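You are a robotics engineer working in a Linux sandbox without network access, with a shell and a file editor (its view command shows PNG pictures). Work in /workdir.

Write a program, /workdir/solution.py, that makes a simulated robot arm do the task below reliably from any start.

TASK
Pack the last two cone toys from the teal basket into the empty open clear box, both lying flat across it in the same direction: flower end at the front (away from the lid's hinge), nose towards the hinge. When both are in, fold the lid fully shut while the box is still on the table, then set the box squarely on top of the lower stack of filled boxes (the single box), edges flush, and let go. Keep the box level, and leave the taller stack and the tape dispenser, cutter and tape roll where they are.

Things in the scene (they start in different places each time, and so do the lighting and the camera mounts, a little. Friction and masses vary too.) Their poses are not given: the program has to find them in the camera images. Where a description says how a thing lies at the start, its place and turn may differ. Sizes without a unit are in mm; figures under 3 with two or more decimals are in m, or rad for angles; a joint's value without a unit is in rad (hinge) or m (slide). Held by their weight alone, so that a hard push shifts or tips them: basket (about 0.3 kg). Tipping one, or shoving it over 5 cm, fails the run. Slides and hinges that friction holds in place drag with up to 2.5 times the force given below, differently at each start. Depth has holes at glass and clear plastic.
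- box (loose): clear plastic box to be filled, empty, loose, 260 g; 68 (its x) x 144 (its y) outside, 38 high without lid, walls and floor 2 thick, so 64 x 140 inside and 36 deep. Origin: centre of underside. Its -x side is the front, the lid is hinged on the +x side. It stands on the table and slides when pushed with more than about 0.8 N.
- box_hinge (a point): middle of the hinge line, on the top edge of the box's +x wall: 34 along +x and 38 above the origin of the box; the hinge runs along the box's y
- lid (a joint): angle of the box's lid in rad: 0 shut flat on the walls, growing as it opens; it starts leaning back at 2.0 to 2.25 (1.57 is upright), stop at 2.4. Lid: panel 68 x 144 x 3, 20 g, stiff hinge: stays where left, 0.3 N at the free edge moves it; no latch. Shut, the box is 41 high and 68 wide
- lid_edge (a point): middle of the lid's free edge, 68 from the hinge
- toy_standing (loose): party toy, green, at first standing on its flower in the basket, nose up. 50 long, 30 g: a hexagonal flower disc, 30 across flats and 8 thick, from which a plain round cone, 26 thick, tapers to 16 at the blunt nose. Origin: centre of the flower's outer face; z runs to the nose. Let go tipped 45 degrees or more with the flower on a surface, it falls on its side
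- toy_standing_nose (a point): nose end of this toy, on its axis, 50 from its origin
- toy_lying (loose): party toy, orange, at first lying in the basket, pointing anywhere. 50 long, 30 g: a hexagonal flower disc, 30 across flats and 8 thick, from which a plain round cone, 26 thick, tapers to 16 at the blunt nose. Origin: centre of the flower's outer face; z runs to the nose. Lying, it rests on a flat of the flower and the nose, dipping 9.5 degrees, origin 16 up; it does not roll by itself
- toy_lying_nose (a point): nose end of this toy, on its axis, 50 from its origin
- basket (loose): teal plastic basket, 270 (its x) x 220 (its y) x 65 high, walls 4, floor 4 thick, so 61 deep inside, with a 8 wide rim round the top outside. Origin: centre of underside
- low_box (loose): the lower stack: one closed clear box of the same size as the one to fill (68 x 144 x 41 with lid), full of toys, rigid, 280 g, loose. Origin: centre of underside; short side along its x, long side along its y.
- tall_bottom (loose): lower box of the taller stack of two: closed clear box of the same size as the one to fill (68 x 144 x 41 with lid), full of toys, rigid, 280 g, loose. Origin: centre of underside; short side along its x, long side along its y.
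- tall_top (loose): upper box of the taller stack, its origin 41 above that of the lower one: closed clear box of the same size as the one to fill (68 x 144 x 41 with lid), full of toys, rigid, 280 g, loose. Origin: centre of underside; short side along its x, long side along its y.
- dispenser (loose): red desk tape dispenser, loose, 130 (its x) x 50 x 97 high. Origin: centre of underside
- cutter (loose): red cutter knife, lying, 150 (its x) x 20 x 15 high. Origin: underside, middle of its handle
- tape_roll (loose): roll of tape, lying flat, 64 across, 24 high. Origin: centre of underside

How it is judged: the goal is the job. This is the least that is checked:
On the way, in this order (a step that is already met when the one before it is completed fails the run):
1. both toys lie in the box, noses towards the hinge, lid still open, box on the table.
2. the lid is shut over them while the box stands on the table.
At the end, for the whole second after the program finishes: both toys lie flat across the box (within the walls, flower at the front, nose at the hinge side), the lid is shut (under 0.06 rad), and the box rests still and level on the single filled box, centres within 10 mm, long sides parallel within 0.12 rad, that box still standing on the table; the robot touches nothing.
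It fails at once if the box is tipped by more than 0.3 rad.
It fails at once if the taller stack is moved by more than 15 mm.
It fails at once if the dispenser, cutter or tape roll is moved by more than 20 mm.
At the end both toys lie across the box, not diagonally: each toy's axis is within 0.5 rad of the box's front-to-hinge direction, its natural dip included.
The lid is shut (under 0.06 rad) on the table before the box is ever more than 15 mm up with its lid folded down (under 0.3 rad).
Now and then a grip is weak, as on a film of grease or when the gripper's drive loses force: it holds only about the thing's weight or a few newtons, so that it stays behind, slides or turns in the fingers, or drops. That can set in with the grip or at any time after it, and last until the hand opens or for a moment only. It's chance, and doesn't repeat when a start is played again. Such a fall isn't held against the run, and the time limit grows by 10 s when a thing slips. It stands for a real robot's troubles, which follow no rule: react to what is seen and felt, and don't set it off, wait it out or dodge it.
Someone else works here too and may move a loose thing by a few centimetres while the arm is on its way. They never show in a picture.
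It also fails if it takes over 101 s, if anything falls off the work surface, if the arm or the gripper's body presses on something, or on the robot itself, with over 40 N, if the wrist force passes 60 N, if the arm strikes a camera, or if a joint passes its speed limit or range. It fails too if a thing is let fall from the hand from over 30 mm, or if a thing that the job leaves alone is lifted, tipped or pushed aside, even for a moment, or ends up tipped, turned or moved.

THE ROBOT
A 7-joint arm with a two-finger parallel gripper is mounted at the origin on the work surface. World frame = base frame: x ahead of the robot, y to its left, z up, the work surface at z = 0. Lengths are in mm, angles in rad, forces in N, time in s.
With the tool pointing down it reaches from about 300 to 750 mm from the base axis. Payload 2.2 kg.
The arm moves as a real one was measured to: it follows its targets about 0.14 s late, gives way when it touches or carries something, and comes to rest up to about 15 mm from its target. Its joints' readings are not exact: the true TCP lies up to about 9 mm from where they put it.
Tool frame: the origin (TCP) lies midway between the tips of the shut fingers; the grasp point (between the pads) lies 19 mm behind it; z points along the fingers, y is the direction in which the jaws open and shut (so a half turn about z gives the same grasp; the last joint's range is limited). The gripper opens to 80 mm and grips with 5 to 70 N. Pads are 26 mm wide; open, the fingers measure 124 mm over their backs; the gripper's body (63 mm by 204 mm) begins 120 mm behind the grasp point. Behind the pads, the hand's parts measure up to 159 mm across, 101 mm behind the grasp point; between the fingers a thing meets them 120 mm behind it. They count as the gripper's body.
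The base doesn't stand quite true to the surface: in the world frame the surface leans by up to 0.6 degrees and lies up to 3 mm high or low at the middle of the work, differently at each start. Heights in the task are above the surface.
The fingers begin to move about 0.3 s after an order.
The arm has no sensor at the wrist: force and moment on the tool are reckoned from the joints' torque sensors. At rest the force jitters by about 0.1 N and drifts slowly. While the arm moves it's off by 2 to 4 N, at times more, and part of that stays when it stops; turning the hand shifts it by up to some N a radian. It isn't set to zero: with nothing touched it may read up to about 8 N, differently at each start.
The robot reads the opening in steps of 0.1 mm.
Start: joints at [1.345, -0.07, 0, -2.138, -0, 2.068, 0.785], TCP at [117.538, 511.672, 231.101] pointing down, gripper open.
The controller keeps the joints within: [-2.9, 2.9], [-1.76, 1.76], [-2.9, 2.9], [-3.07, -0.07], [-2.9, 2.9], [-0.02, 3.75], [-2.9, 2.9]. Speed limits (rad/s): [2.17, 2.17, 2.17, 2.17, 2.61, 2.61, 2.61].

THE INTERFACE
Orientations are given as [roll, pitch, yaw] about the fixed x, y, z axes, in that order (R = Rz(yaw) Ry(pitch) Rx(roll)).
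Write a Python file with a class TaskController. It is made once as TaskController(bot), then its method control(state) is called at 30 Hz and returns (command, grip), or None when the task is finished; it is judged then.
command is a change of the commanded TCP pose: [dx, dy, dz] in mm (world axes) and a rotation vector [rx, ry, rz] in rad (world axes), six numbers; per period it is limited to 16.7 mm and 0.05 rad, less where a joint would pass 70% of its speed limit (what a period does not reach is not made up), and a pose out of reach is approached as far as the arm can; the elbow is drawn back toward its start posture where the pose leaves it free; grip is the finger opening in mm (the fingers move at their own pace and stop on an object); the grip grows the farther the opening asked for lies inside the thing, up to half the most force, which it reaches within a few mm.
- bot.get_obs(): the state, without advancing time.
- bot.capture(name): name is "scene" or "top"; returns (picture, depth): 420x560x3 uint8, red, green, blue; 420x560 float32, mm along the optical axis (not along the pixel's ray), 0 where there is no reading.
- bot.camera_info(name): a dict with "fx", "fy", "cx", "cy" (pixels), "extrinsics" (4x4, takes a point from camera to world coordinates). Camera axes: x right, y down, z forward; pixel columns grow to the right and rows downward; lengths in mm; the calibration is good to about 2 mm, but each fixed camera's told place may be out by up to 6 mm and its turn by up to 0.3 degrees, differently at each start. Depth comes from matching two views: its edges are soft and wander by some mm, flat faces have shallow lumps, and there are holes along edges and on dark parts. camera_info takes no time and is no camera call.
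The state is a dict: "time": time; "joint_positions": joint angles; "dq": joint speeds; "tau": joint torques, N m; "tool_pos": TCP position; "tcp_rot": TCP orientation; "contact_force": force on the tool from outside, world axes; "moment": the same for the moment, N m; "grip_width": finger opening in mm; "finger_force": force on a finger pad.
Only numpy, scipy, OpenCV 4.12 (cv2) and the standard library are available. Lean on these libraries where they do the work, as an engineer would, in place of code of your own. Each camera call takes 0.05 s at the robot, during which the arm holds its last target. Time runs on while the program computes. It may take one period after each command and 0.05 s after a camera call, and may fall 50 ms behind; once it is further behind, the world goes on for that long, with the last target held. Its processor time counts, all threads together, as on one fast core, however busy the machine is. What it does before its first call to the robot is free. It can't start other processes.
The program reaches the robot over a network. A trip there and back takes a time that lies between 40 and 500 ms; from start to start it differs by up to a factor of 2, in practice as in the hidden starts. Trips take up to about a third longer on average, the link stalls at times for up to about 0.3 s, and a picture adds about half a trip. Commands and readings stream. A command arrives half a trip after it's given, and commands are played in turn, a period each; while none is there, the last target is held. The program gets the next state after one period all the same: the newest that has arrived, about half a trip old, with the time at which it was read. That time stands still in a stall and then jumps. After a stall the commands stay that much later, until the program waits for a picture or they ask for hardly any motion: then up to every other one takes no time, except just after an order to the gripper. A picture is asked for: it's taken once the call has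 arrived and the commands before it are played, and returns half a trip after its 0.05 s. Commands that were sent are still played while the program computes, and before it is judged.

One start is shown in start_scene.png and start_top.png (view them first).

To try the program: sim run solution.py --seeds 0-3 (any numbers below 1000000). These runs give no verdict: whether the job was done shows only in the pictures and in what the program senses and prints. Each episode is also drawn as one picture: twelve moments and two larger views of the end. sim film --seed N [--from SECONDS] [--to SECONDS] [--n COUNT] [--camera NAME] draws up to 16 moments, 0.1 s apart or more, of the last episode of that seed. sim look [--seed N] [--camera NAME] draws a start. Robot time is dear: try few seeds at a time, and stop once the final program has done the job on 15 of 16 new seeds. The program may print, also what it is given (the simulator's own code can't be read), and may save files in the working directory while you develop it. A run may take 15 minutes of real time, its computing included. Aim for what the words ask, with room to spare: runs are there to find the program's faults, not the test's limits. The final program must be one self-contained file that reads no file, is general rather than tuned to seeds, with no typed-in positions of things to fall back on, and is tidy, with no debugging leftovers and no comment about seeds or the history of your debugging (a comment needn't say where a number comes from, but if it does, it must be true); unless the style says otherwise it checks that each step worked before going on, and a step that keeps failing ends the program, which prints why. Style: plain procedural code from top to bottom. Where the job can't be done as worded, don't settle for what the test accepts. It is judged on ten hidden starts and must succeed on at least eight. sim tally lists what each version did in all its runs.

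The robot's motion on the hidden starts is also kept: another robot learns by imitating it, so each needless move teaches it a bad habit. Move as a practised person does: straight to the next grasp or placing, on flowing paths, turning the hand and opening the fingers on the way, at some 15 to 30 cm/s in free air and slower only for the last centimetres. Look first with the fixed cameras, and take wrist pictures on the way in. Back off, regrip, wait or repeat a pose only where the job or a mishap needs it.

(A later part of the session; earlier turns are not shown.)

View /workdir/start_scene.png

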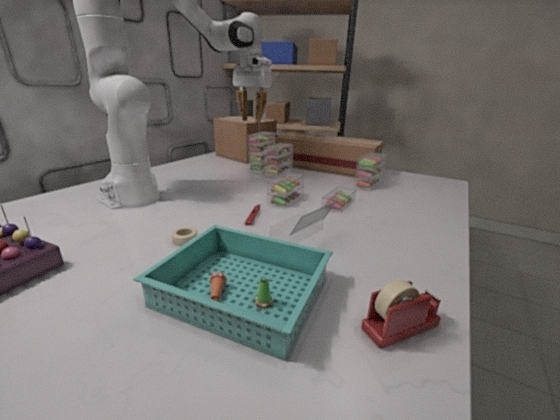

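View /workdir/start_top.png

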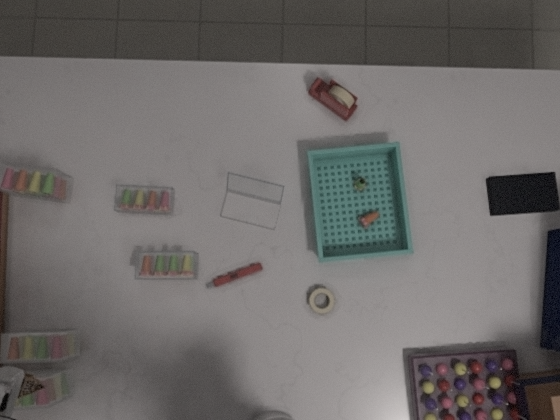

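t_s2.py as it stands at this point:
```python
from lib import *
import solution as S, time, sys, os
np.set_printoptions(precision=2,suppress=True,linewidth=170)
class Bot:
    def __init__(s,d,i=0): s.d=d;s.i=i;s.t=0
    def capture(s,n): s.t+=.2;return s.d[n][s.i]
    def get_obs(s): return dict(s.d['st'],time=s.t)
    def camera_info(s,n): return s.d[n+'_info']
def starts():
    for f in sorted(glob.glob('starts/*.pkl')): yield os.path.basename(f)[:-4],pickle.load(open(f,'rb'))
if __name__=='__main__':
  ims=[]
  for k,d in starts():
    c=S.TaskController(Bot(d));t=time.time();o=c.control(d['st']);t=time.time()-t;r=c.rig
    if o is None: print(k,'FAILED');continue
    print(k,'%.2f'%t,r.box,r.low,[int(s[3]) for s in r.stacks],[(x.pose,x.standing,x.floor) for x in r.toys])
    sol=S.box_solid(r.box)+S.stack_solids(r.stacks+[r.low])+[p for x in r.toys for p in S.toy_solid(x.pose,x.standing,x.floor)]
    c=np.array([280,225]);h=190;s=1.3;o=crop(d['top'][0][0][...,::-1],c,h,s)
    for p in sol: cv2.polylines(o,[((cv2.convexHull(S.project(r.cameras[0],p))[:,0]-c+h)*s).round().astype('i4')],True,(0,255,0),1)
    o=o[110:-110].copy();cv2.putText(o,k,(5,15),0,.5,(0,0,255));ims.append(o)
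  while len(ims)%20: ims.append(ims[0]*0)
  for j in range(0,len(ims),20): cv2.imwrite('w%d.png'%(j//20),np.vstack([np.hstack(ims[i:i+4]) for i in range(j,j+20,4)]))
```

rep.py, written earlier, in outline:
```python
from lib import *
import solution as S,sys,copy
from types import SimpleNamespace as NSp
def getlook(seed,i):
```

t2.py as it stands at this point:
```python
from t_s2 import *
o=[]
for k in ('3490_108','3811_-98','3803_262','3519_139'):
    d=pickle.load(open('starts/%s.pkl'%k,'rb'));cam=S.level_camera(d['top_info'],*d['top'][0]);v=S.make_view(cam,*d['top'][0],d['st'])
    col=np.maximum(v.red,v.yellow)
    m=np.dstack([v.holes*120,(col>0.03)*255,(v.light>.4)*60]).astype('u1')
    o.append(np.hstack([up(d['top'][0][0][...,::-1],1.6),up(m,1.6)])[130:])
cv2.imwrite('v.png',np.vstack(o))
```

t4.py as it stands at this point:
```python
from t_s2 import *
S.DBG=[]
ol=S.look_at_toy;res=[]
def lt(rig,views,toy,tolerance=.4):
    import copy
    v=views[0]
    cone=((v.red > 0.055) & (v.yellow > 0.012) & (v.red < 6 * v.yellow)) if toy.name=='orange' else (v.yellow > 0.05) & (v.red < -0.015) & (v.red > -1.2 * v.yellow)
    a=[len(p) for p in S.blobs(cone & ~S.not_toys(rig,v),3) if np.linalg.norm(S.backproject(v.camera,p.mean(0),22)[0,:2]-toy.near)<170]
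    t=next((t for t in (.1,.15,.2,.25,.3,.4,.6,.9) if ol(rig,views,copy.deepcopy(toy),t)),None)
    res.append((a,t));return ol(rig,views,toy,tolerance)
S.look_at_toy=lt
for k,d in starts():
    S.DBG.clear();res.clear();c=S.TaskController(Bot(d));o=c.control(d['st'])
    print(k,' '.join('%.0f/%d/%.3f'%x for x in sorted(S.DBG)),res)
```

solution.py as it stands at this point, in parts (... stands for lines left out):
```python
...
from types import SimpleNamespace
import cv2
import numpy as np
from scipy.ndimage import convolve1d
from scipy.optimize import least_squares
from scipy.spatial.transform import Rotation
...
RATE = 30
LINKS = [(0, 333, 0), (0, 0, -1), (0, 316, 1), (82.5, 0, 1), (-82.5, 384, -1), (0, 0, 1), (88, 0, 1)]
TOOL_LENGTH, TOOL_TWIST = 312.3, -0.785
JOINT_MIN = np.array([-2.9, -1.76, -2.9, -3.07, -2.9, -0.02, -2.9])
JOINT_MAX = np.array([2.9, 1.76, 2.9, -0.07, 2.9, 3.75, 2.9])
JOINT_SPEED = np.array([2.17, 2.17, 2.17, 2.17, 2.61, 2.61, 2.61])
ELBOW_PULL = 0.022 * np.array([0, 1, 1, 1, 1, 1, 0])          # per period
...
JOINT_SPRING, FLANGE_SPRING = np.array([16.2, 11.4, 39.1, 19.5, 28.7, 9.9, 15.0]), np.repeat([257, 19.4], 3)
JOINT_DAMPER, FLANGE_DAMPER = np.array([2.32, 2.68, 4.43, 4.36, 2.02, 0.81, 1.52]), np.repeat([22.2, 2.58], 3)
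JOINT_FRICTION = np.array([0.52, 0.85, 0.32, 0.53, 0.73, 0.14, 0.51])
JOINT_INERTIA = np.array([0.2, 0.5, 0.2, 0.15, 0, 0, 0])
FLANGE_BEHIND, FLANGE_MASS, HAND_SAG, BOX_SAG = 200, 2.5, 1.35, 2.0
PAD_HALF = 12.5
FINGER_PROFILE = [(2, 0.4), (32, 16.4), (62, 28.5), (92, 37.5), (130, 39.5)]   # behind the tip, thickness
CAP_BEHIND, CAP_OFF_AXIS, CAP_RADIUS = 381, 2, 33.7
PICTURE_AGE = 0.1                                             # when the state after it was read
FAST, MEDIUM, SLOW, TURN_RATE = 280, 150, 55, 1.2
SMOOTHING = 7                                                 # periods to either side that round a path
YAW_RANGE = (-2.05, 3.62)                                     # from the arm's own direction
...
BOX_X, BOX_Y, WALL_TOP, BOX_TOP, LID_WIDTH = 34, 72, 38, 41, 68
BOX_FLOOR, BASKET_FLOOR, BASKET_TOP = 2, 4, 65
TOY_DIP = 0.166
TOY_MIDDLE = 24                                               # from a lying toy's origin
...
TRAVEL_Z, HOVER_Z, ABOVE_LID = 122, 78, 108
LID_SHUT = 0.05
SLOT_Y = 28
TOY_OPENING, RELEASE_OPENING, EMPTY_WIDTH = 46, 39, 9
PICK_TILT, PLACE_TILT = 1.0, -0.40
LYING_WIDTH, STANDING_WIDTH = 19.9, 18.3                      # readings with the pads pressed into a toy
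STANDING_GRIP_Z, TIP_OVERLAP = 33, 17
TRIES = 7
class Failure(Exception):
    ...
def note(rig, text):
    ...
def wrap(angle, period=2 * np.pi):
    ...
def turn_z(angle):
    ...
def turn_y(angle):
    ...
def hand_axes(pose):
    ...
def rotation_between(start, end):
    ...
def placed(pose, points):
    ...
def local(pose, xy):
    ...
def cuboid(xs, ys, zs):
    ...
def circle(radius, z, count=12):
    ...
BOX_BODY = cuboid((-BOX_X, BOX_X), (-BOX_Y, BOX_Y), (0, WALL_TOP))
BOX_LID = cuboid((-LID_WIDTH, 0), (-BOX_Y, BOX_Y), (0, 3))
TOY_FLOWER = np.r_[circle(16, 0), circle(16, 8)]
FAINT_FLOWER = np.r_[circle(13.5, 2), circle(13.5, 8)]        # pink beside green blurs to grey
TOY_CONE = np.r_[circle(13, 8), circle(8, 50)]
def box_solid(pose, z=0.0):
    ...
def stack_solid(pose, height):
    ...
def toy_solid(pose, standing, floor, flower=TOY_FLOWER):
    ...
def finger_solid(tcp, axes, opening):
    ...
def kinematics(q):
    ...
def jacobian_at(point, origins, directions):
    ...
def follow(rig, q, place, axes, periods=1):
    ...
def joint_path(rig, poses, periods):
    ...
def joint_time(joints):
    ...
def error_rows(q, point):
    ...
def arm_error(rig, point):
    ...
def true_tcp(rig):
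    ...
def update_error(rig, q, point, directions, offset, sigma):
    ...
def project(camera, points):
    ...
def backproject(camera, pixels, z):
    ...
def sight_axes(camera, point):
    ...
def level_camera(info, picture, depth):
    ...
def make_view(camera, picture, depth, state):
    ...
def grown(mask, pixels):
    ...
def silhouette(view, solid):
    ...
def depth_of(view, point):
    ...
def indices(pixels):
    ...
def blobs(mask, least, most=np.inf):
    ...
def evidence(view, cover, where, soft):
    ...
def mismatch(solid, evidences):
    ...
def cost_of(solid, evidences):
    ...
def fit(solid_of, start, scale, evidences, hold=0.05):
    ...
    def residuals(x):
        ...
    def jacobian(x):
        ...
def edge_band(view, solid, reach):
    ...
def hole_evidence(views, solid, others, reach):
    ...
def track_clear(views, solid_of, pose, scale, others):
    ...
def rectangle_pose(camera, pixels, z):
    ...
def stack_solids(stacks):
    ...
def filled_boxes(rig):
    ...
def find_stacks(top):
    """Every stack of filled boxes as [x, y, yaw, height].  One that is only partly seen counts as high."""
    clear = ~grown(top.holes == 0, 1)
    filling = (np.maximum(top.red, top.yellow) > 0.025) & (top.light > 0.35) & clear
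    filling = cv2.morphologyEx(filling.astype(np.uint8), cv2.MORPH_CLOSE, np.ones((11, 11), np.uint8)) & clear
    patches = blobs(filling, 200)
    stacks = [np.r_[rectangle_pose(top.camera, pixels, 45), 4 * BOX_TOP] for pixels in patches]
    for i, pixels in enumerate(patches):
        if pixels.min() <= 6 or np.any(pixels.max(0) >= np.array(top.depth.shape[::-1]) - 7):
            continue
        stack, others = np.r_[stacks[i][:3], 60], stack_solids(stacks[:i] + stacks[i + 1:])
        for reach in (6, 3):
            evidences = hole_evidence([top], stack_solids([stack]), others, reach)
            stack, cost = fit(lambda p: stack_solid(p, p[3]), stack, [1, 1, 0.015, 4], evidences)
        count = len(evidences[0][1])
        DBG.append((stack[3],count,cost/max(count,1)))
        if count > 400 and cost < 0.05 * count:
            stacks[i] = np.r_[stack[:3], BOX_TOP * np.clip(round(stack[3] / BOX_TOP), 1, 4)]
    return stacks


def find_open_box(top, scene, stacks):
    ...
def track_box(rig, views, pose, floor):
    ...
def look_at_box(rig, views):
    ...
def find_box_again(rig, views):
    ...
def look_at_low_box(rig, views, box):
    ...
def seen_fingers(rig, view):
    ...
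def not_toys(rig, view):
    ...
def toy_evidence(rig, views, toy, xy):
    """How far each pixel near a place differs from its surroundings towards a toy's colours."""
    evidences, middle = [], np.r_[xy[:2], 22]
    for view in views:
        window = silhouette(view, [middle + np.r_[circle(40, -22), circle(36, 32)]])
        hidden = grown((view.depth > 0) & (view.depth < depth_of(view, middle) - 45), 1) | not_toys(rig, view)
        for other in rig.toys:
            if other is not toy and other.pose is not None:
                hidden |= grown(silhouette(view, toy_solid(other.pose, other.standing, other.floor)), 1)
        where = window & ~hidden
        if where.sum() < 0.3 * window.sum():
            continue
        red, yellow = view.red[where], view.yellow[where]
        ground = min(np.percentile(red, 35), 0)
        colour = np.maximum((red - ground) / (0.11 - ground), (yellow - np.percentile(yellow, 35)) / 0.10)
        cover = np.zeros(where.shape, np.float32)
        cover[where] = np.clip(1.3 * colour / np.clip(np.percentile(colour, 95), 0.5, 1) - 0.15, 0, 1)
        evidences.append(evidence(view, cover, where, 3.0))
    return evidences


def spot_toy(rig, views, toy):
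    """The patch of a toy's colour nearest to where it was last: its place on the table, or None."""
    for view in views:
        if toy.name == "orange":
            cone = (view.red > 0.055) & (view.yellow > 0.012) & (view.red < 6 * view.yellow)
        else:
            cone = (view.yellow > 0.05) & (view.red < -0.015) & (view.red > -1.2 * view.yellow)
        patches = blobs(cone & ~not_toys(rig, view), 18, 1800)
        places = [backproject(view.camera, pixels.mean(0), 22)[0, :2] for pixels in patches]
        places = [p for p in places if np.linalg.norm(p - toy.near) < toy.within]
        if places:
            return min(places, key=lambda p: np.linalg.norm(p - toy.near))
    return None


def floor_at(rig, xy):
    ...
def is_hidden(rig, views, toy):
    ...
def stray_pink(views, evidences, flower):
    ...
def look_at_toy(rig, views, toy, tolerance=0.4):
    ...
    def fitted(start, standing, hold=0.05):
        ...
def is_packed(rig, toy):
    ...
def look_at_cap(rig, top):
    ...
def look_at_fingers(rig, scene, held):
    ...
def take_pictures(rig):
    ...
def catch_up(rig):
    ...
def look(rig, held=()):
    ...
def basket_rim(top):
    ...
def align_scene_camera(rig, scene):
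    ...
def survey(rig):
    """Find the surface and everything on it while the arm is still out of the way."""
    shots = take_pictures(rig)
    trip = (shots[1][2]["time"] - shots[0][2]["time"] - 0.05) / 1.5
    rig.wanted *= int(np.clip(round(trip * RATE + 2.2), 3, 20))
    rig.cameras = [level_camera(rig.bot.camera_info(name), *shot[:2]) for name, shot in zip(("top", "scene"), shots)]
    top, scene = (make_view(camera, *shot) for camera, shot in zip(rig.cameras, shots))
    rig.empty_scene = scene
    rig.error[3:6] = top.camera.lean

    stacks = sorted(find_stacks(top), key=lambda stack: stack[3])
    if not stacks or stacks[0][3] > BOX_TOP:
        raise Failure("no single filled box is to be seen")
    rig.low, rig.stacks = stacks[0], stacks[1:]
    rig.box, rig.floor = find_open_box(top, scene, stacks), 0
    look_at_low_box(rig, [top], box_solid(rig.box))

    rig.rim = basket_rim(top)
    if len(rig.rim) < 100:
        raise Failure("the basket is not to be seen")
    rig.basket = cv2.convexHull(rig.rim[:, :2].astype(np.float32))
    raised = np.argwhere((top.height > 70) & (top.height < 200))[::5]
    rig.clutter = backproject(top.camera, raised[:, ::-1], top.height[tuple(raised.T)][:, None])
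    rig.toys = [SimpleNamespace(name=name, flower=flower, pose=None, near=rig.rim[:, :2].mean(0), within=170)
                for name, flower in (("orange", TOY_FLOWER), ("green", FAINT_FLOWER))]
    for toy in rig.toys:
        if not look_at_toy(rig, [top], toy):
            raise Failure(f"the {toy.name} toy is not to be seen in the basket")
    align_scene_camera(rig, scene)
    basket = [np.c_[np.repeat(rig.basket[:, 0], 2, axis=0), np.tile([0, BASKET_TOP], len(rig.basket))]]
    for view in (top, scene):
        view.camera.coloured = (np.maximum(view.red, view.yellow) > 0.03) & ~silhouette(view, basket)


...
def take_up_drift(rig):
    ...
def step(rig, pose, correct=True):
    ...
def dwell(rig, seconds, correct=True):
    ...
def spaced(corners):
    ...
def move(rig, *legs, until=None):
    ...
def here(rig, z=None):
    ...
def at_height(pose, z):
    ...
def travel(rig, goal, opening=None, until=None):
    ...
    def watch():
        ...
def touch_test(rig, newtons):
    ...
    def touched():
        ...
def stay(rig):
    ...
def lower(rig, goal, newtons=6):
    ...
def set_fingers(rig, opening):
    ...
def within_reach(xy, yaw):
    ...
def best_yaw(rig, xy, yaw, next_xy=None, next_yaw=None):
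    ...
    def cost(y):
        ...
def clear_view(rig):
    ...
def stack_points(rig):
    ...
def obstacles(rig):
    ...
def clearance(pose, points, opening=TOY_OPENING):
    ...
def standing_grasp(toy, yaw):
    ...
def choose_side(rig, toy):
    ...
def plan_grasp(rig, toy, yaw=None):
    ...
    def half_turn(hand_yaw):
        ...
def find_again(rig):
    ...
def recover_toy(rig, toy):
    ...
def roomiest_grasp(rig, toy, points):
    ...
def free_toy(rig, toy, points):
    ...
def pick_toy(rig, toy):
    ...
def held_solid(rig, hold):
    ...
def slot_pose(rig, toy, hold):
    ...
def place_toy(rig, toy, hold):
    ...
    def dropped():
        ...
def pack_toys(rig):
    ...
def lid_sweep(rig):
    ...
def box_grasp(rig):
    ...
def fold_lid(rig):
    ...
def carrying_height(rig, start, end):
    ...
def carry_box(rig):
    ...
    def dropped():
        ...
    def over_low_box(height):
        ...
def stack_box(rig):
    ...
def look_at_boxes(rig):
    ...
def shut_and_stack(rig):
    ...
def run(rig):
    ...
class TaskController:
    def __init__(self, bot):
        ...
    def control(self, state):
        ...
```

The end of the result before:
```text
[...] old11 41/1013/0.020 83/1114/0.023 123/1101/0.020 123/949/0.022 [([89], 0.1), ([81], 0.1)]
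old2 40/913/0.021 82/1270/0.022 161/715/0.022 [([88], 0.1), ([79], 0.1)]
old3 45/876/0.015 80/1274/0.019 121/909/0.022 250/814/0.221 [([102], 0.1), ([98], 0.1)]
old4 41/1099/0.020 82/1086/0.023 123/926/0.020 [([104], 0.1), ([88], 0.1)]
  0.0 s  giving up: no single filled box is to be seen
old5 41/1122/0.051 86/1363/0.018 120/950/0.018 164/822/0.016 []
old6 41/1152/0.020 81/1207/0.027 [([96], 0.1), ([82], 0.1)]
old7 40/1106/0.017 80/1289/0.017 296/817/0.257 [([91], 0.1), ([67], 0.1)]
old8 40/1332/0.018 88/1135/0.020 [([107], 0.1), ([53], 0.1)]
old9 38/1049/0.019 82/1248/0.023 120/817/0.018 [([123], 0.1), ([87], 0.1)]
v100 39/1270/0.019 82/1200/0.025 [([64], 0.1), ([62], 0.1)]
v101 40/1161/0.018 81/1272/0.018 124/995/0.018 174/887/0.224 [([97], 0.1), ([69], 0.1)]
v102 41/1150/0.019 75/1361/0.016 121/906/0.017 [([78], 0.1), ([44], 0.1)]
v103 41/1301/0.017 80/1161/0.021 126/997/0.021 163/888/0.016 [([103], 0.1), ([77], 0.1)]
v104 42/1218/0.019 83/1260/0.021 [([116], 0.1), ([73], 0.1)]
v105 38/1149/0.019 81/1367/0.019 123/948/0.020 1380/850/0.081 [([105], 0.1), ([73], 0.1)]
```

```bash
cd /workdir && python3 - <<'P'
s=open('solution.py').read()
def rep(a,b):
    global s
    assert s.count(a)==1,a
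    s=s.replace(a,b)
rep('''        count = len(evidences[0][1])
        DBG.append((stack[3],count,cost/max(count,1)))
        if count > 400 and cost < 0.05 * count:
            stacks[i] = np.r_[stack[:3], BOX_TOP * np.clip(round(stack[3] / BOX_TOP), 1, 4)]
    return stacks
''','''        count = len(evidences[0][1])
        if count > 400 and cost < 0.12 * count:
            stacks[i] = stack
    return [np.r_[s[:3], BOX_TOP * np.clip(round(s[3] / BOX_TOP), 1, 4)] for s in sorted(stacks, key=lambda s: s[3])]
''')
rep('stacks = sorted(find_stacks(top), key=lambda stack: stack[3])','stacks = find_stacks(top)')
rep('''as [x, y, yaw, height].  One that is only partly seen counts as high.''','''as [x, y, yaw, height], lowest first.  One only partly seen counts as high.''')
open('solution.py','w').write(s)
P
cat > t2.py <<'P'
from t_s2 import *
o=[]
for k,p in (('3490_108',(397,207)),('3755_327',None),('3811_-98',None),('3709_160',None)):
    d=pickle.load(open('starts/%s.pkl'%k,'rb'));cam=S.level_camera(d['top_info'],*d['top'][0]);v=S.make_view(cam,*d['top'][0],d['st'])
    if p is None:
        c=S.TaskController(Bot(d));c.control(d['st']);p=S.project(cam,np.r_[c.rig.toys[1].pose[:2],22]).astype(int)
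    x,y=p;print(k);print((v.yellow[y-8:y+9:2,x-12:x+13:2]*1000).astype(int));print((v.red[y-8:y+9:2,x-12:x+13:2]*1000).astype(int))
P
python3 t2.py
```

```text
3490_108
[[10 12  9 11 16 15 14 15 13 10 10 12  9]
 [10 13 10 12 18 22 24 22 20 13 12  9 11]
 [11 12 12 16 25 34 37 39 31 21 15 15 14]
 [11 13 14 18 32 46 49 55 48 29 14 15 13]
 [10 14 14 21 36 54 51 53 49 29 16 12 11]
 [10  8 10 21 38 53 48 44 37 28 19 13 12]
 [10  9 13 19 32 41 42 33 34 28 15 12 16]
 [ 8 12 16 14 19 27 28 22 19 16 11 11 11]
 [ 8 11 10 11 12 13 12 11 11 11 11 11 11]]
[[ -86  -95  -79  -81  -91  -84  -73  -83  -87  -83  -90 -100  -92]
 [ -86  -94  -83  -75  -68  -61  -62  -67  -72  -77  -85  -90  -93]
 [ -85  -84  -77  -66  -55  -51  -53  -64  -61  -72  -84 -106 -108]
 [ -89  -92  -75  -50  -46  -57  -64  -72  -67  -71  -80 -105 -108]
 [ -85  -97  -73  -51  -46  -69  -75  -79  -76  -71  -83  -91  -94]
 [ -88  -83  -71  -57  -52  -70  -77  -77  -70  -72  -85  -98 -113]
 [ -90  -87  -84  -68  -59  -66  -74  -73  -92  -99  -90  -99 -126]
 [ -89  -95 -105  -80  -74  -79  -79  -86  -91  -99  -91  -98 -100]
 [ -90  -92  -95  -86  -83  -84  -84  -82  -89  -91  -93  -97 -101]]
3755_327
[[10  9 10 11 10 15 13  9  8  7  8  8  8]
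 [10 10 10 13 21 28 27 18 10  9  8  8  8]
 [ 8  8  9 19 40 48 40 32 17 10 10  9  7]
 [10  8 11 25 47 62 58 63 37 17  9  9  7]
 [11  8 12 26 51 71 74 78 57 26 12 10  8]
 [10  8 11 20 40 66 71 63 41 30 21  9  8]
 [ 9  8 10 12 27 51 59 51 35 22 14 11  9]
 [13 10  9 13 16 27 35 28 18 11  9  8 10]
 [10 10 10 12 12 13 17 15 11 11  9  8  9]]
[[-106 -105 -105 -101  -93 -102  -97  -92  -96  -97 -101 -102 -100]
 [-118 -109 -100 -104  -99  -97 -102  -95  -84  -91  -97 -102 -101]
 [ -99  -96  -91  -94  -89  -88  -83  -83  -74  -77 -106 -111  -99]
 [-105  -98  -88  -77  -72  -87  -87  -95  -66  -70  -86 -102  -99]
 [-127 -101  -88  -72  -65  -84  -90  -92  -74  -69  -81  -96 -100]
 [-110 -100  -92  -75  -53  -72  -78  -73  -62  -76 -108 -100 -100]
 [-102 -100  -94  -74  -60  -67  -70  -67  -73  -85 -107 -103 -103]
 [-125 -102  -99  -98  -80  -78  -76  -73  -82  -89  -97  -99 -101]
 [-114 -102 -108 -117  -97  -91 -100  -96  -91 -109 -108 -100 -103]]
3811_-98
[[ 7  5  6  9 11 12 16 13  7  6  7  5  5]
 [ 6  7  6 13 21 26 36 30 13  8  8  6  5]
 [ 5  6  8 18 32 50 45 40 26  8  5  5  6]
 [ 8  7 11 25 44 65 62 70 51 16  8  7  6]
 [10  6  9 28 51 73 73 93 77 30 14  8  5]
 [ 6  7  8 20 40 71 76 67 59 33 18  9  6]
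 [ 7  7  8 13 29 53 60 50 39 27 16  8  7]
 [10  6  7 13 21 27 32 32 25 22 15  8  7]
 [ 7  7  8  9 11 13 17 13 11 11 13  9  7]]
[[-123 -101 -102 -117 -104  -99 -112 -113  -96  -96 -107 -103  -98]
 [-112 -100 -100 -102  -96  -92 -110 -118  -93  -97 -112 -107  -98]
 [ -98  -99  -94  -81  -63  -74  -81  -91  -93  -78  -86  -97  -98]
 [-113  -99  -92  -76  -54  -74  -88 -107  -97  -75  -78  -92  -99]
 [-123  -99  -86  -70  -50  -75  -89 -115  -98  -73  -90  -96  -98]
 [ -99  -97  -86  -59  -41  -63  -79  -74  -70  -64  -90  -99 -100]
 [-104  -99  -91  -68  -45  -49  -53  -52  -54  -67  -88  -98 -101]
 [-124 -100 -102 -104  -76  -51  -44  -54  -66  -89 -111  -99 -100]
 [-109 -100 -105 -110  -92  -78  -78  -84  -84 -100 -121 -105 -103]]
3709_160
[[ 7  6  3  7 10  9 14 12  6  5  8  5  2]
 [ 7  5  3  8 15 24 30 25 11  7  7  5  3]
 [ 3  4  5 10 26 43 45 40 28 12  5  3  2]
 [ 4  4  6 17 44 66 61 54 45 19 11  7  2]
 [ 7  8  7 24 52 68 71 80 50 19 11  6  3]
 [ 3  5  7 26 53 66 67 77 37 13  7  3  4]
 [ 3  4  6 18 43 58 55 46 27 10  5  5  4]
 [ 4  6  5  9 30 39 38 35 28  9  6  5  3]
 [ 5  5  5  6  9 14 21 24 15  7  4  4  4]]
[[-129 -108 -101 -121 -112  -92 -108 -116  -99 -106 -127 -107  -96]
 [-130 -111  -98 -108  -97  -78  -81 -101  -93  -99 -105 -103  -98]
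 [-101 -100  -96  -84  -79  -69  -67  -83 -101  -92  -93  -99  -97]
 [-108 -105  -88  -71  -64  -77  -79  -83  -97  -88 -108 -110  -96]
 [-132 -118  -82  -62  -55  -74  -85  -91  -79  -79  -97 -103  -96]
 [-111 -104  -85  -70  -59  -67  -70  -76  -52  -63  -81  -92  -97]
 [-100  -99  -90  -78  -68  -62  -55  -49  -49  -62  -89 -103  -98]
 [-119 -115  -95  -89  -93  -68  -50  -51  -74  -80 -104 -114  -98]
 [-114 -113  -97  -95  -95  -81  -75  -79  -88  -92  -96  -97  -95]]
```

```bash
cd /workdir && python3 - <<'P'
s=open('solution.py').read()
def rep(a,b):
    global s
    assert s.count(a)==1,a
    s=s.replace(a,b)
rep('''            cone = (view.yellow > 0.05) & (view.red < -0.015) & (view.red > -1.2 * view.yellow)
''','''            cone = ((view.yellow > 0.033) & (view.red < -0.015) & (view.red > -1.9 * view.yellow)
                    & ~grown(view.red > 0.055, 3))
''')
rep("np.percentile(colour, 95), 0.5, 1)","np.percentile(colour, 95), 0.4, 1)")
rep('''        if not look_at_toy(rig, [top], toy):
''','''        if not (look_at_toy(rig, [top], toy) or look_at_toy(rig, [scene, top], toy, tolerance=0.9)):
''')
open('solution.py','w').write(s)
s=open('t4.py').read()
s=s.replace("(v.yellow > 0.05) & (v.red < -0.015) & (v.red > -1.2 * v.yellow)","(v.yellow > 0.033) & (v.red < -0.015) & (v.red > -1.9 * v.yellow)& ~S.grown(v.red > 0.055, 3)").replace("' '.join('%.0f/%d/%.3f'%x for x in sorted(S.DBG))","[int(s[3]) for s in c.rig.stacks],[t.standing for t in c.rig.toys]")
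open('t4.py','w').write(s)
P
python3 t4.py; python3 t_s2.py >/dev/null
cat > t5.py <<'P'
from rep import *
import sol_v4 as O,glob
for f in sorted(glob.glob('logs/s[0-9]*.pkl')):
    seed=f[6:-4];L=loadlog(seed)
    if seed=='100':continue
    for i in range(1,min(len(L['looks'])-3,7)):
        try: rig,views,s=getlook(seed,i)
        except Exception as e: continue
        for v in views:
          toy=rig.toys[1]
          if toy.pose is None: continue
          a,b=S.spot_toy(rig,[v],toy),O.spot_toy(rig,[v],toy)
          if (a is None)!=(b is None) or a is not None and np.linalg.norm(a-b)>4: print(seed,i,v is views[0],a,b,toy.pose)
        for k in (0,1):
          t1,t2=copy.deepcopy(rig.toys[k]),copy.deepcopy(rig.toys[k]);keep=rig.toys[k]
          rig.toys[k]=t1;a=S.look_at_toy(rig,views,t1);rig.toys[k]=t2;b=O.look_at_toy(rig,views,t2);rig.toys[k]=keep
          if a!=b or a and np.abs((t1.pose-t2.pose)*[1,1,15]).max()>2: print('  FIT',seed,i,k,a,b,t1.pose,t2.pose)
P
python3 t5.py
```

```text
3488_134 [82, 164, 164, 164] [False, True] [([103], 0.1), ([105], 0.1)]
3490_108 [82, 164, 164, 164] [False, True] [([99], 0.1), ([73], 0.1)]
3519_139 [82, 123, 164, 164] [False, True] [([105], 0.1), ([128], 0.1)]
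3522_294 [82, 123, 164, 164] [False, True] [([92], 0.1), ([111], 0.1)]
3565_-39 [82, 123, 164, 164] [False, True] [([109], 0.1), ([61, 3], 0.1)]
3568_84 [82, 123, 164, 164] [False, True] [([105], 0.1), ([130], 0.1)]
3582_-13 [82, 123, 164, 164] [False, True] [([108], 0.1), ([94], 0.1)]
3606_227 [82, 164, 164, 164] [False, True] [([116], 0.1), ([126], 0.1)]
3625_-15 [82, 123, 164, 164] [False, True] [([119], 0.1), ([125], 0.1)]
3631_152 [82, 164, 164, 164] [False, True] [([96], 0.1), ([109], 0.1)]
3633_337 [82, 123, 164, 164] [False, True] [([100], 0.1), ([122], 0.1)]
3647_140 [82, 123, 164, 164] [False, True] [([97], 0.1), ([3, 136], 0.1)]
3663_11 [82, 123, 164, 164] [False, True] [([117], 0.1), ([116], 0.1)]
3664_123 [82, 123, 164, 164] [False, True] [([89], 0.1), ([90], 0.1)]
3666_-258 [82, 123, 164, 164] [False, True] [([109], 0.1), ([119], 0.1)]
3690_174 [82, 123, 164, 164] [False, True] [([92], 0.1), ([7, 121], 0.1)]
3691_-282 [82, 123, 164, 164] [False, True] [([80], 0.1), ([100], 0.1)]
3702_38 [82, 123, 164, 164] [False, True] [([107], 0.1), ([114], 0.1)]
3709_160 [82, 123, 164, 164] [False, True] [([86], 0.1), ([90], 0.1)]
3711_-44 [82, 123, 164, 164] [False, True] [([89], 0.1), ([94], 0.1)]
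3721_85 [82, 123, 164, 164] [False, True] [([107], 0.1), ([124], 0.1)]
3730_170 [82, 123, 164, 164] [False, True] [([98], 0.1), ([131], 0.1)]
3736_138 [82, 123, 164, 164] [False, True] [([112], 0.1), ([102], 0.1)]
3755_-18 [82, 123, 164, 164] [False, True] [([114], 0.1), ([112], 0.1)]
3755_327 [82, 164, 164, 164] [False, True] [([56], 0.1), ([80], 0.1)]
3790_162 [82, 123, 164, 164] [False, True] [([105], 0.1), ([115], 0.1)]
3803_262 [82, 164, 164, 164] [False, True] [([116], 0.1), ([120], 0.1)]
3811_-98 [82, 123, 164, 164] [False, True] [([91], 0.1), ([91], 0.1)]
3826_-13 [82, 164, 164, 164] [False, True] [([117], 0.1), ([140], 0.1)]
3874_49 [82, 123, 164, 164] [False, True] [([110], 0.1), ([126], 0.1)]
3895_32 [82, 123, 164, 164] [False, True] [([103], 0.1), ([112], 0.1)]
3897_209 [82, 164, 164, 164] [False, True] [([94], 0.1), ([3, 110], 0.1)]
3900_-36 [82, 123, 164, 164] [False, True] [([94], 0.1), ([106], 0.1)]
3907_-193 [82, 164, 164, 164] [False, True] [([105], 0.1), ([109], 0.1)]
3910_242 [82, 123, 164, 164] [False, True] [([74], 0.1), ([109], 0.1)]
3923_81 [82, 164, 164, 164] [False, True] [([84], 0.1), ([122], 0.1)]
3929_100 [82, 123, 164, 164] [False, True] [([103], 0.1), ([111], 0.1)]
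3936_45 [82, 123, 164, 164] [False, True] [([112], 0.1), ([134], 0.1)]
3971_294 [82, 164, 164, 164] [False, True] [([108], 0.1), ([115], 0.1)]
3974_86 [82, 164, 164, 164] [False, True] [([80], 0.1), ([94], 0.1)]
old0 [82, 164, 164, 164] [False, True] [([103], 0.1), ([85], 0.1)]
old1 [82, 123, 123, 164] [False, True] [([67], 0.1), ([93], 0.1)]
old10 [82, 164, 164, 164] [False, True] [([87], 0.1), ([114], 0.1)]
old11 [82, 123, 123, 164] [False, True] [([89], 0.1), ([118], 0.1)]
old2 [82, 164, 164, 164] [False, True] [([88], 0.1), ([116], 0.1)]
old3 [82, 123, 164, 164] [False, True] [([102], 0.1), ([136], 0.1)]
old4 [82, 123, 164, 164] [False, True] [([104], 0.1), ([129], 0.1)]
old5 [82, 123, 164, 164] [False, True] [([99], 0.1), ([113], 0.1)]
old6 [82, 164, 164, 164] [False, True] [([96], 0.1), ([119], 0.1)]
old7 [82, 164, 164, 164] [False, True] [([91], 0.1), ([101], 0.1)]
old8 [82, 164, 164, 164] [False, True] [([107], 0.1), ([104], 0.1)]
old9 [82, 123, 164, 164] [False, True] [([123], 0.1), ([121], 0.1)]
v100 [82, 164, 164, 164] [False, True] [([64], 0.1), ([100], 0.1)]
v101 [82, 123, 164, 164] [False, True] [([97], 0.1), ([100], 0.1)]
v102 [82, 123, 164, 164] [False, True] [([78], 0.1), ([79], 0.1)]
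v103 [82, 123, 164, 164] [False, True] [([103], 0.1), ([112], 0.1)]
v104 [82, 164, 164, 164] [False, True] [([116], 0.1), ([105], 0.1)]
v105 [82, 123, 164, 164] [False, True] [([105], 0.1), ([109], 0.1)]
0 1 False [ 366.05 -214.97] [ 391.15 -227.67] [ 371.38 -217.82    0.  ]
  FIT 0 1 1 True True [ 371.38 -217.82    0.  ] [ 367.99 -216.53    0.  ]
0 2 False [ 366.69 -215.35] [ 372.33 -219.02] [ 371.38 -217.82    0.  ]
0 3 False [ 365.96 -214.89] [ 388.17 -229.21] [ 370.53 -218.02    0.  ]
0 4 False [ 367.91 -212.5 ] [ 372.98 -215.35] [ 370.53 -218.02    0.  ]
0 5 False [ 370.89 -214.42] [ 384.78 -222.91] [ 370.53 -218.02    0.  ]
1 1 False [ 365.84 -220.56] [ 369.32 -222.71] [ 371.6  -225.29    0.  ]
1 2 False [ 364.27 -219.76] [ 368.08 -222.25] [ 371.6  -225.29    0.  ]
1 3 False [ 363.7  -219.39] [ 367.54 -221.88] [ 372.01 -224.55    0.  ]
1 4 False [ 363.14 -218.86] [ 367.38 -221.53] [ 372.01 -224.55    0.  ]
1 5 False [ 364.07 -219.71] [ 368.03 -222.19] [ 372.04 -224.6     0.  ]
1 6 False [ 363.82 -219.41] [ 367.59 -221.83] [ 372.04 -224.6     0.  ]
10 3 False [ 454.58 -251.33] [ 465.36 -258.83] [ 450.46 -249.38    0.  ]
101 6 False [627.04 159.95] [632.24 157.66] [610.14 176.11  -0.14]
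  FIT 101 6 1 True True [615.86 178.44   8.67] [615.84 178.45   2.39]
102 3 False [ 414.05 -267.23] [ 419.74 -270.96] [ 417.25 -267.35    0.  ]
102 5 True None [503.01  78.23] [507.51  81.4    0.53]
102 5 False [520.04  80.2 ] [520.58  72.34] [507.51  81.4    0.53]
102 6 False [519.12  72.74] None [507.31  80.3    0.56]
  FIT 102 6 1 True False [507.31  80.3    0.56] [507.31  80.3    0.56]
104 5 False [502.82  47.72] [501.41  42.72] [492.47  53.94   0.31]
104 6 False [502.02  44.89] None [487.22  54.48   0.38]
  FIT 104 6 1 True False [487.22  54.48   0.38] [487.22  54.48   0.38]
105 1 False [ 512.58 -268.81] [ 517.88 -272.43] [ 514.35 -269.36    0.  ]
2 2 False [ 432.61 -213.67] [ 436.47 -216.79] [ 437.99 -216.79    0.  ]
3 6 False [631.74  11.11] None [626.96  15.41   0.05]
  FIT 3 6 1 True False [626.96  15.41   0.05] [626.96  15.41   0.05]
4 1 False [ 486.56 -213.28] [ 504.32 -229.04] [ 490.77 -217.14    0.  ]
4 2 False [ 487.82 -214.1 ] [ 504.4  -229.21] [ 490.77 -217.14    0.  ]
4 3 False [ 487.21 -213.74] [ 504.4  -229.51] [ 490.77 -217.14    0.  ]
4 4 False [ 492.25 -218.27] [ 495.78 -221.02] [ 490.77 -217.14    0.  ]
4 5 True None [ 476.24 -138.84] [ 490.7  -217.39    0.  ]
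  FIT 4 5 1 False True [ 490.7  -217.39    0.  ] [ 475.88 -140.05    1.6 ]
5 1 False [ 553.81 -182.99] [ 556.78 -187.17] [ 554.19 -183.99    0.  ]
5 2 False [ 553.77 -182.69] [ 557.05 -187.3 ] [ 554.19 -183.99    0.  ]
5 5 False [561.5  105.47] [558.3  102.59] [551.42 115.27   0.15]
6 5 False [620.98  19.99] [601.37  30.75] [611.58  33.72  -0.23]
  FIT 6 6 1 True True [617.03  34.93   2.32] [618.92  39.08   2.1 ]
7 5 False [521.47  65.16] [519.96  60.82] [514.    72.89   0.21]
7 6 False [521.55  65.95] [519.71  61.72] [510.69  74.23   0.23]
8 2 False [ 554.51 -349.63] [ 557.51 -353.49] [ 555.99 -349.92    0.  ]
9 5 False [494.36 -30.19] [504.35 -35.09] [480.23 -18.24  -0.06]
  FIT 9 5 1 True True [476.34 -17.82  -0.05] [475.19 -15.32   6.17]
  FIT 9 6 1 True True [484.51 -14.5    2.41] [483.93 -11.26   2.32]
```

```bash
cd /workdir && grep -n "0.033\|DBG" solution.py; cat > t2.py <<'P'
from rep import *
rig,views,s=getlook('4',5);v=views[0];c=S.project(v.camera,np.r_[476,-139,22]);x,y=c.astype(int)
print((v.yellow[y-10:y+11:2,x-12:x+13:2]*1000).astype(int));print((v.red[y-10:y+11:2,x-12:x+13:2]*1000).astype(int))
m=np.dstack([S.not_toys(rig,v)*255,((v.yellow>.033)&(v.red<-.015)&(v.red>-1.9*v.yellow))*255,S.grown(v.red>.055,3)*255]).astype('u1')
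cv2.imwrite('v.png',np.hstack([crop(s[0][0][...,::-1],c,50,5),crop(m,c,50,5,0)]))
P
python3 t2.py
```

View /workdir/v.png

```text
500:            cone = ((view.yellow > 0.033) & (view.red < -0.015) & (view.red > -1.9 * view.yellow)
[[  0  -1  -1   0  -2  -2  -2  -1   1   1   0  -2  -2]
 [  0   0   0   0   1   4   5  12  22  17   3  -1  -2]
 [  0   0   3  10  20  40  50  70  88  61  17   2   0]
 [  0   1  16  66 101 104 102 110 107  77  19  -3  -3]
 [  0   7  47 107 121 122 118 116 115  86  30  -4  -7]
 [  1  14  57  97 116 119 116 117 112  88  41   2  -5]
 [  1  15  58  85 103 105 105 102 100  82  44   8  -2]
 [  0   9  44  73  96  97  83  82  94  82  45  13   2]
 [  0   3  24  48  98  80  49  62  81  54  38  22   8]
 [  0   1  16  27  33  30  25  32  36  22  18  17   7]
 [  0   1  18  21  18  18  20  17  14  13   8   5   3]]
[[ -75  -89  -99  -99  -93  -90  -87  -86  -97 -100  -96  -85  -85]
 [ -76  -90  -99  -97 -106 -114 -106 -113 -122  -92  -59  -61  -81]
 [ -77  -87 -103 -119 -125 -153 -138 -139 -129  -59    0  -16  -70]
 [ -77  -87 -111 -175 -172 -139 -119 -110  -89  -31   25   23  -38]
 [ -76  -86 -120 -135 -116 -105  -97  -90  -80  -34   33   46  -17]
 [ -75  -87 -103  -97  -93  -91  -88  -86  -78  -43   19   45   -7]
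 [ -77  -90 -104  -90  -89  -88  -88  -85  -80  -53    0   31   -5]
 [ -77  -93 -113 -104 -108 -108  -99  -98 -107  -82  -24    7  -20]
 [ -77  -91 -118 -128 -188 -157 -115 -139 -167 -119  -78  -47  -60]
 [ -75  -89 -131 -136 -137 -129 -119 -134 -145 -116 -107 -113  -97]
 [ -74  -89 -140 -130 -112 -113 -114 -109 -108 -110 -101 -100  -97]]
```

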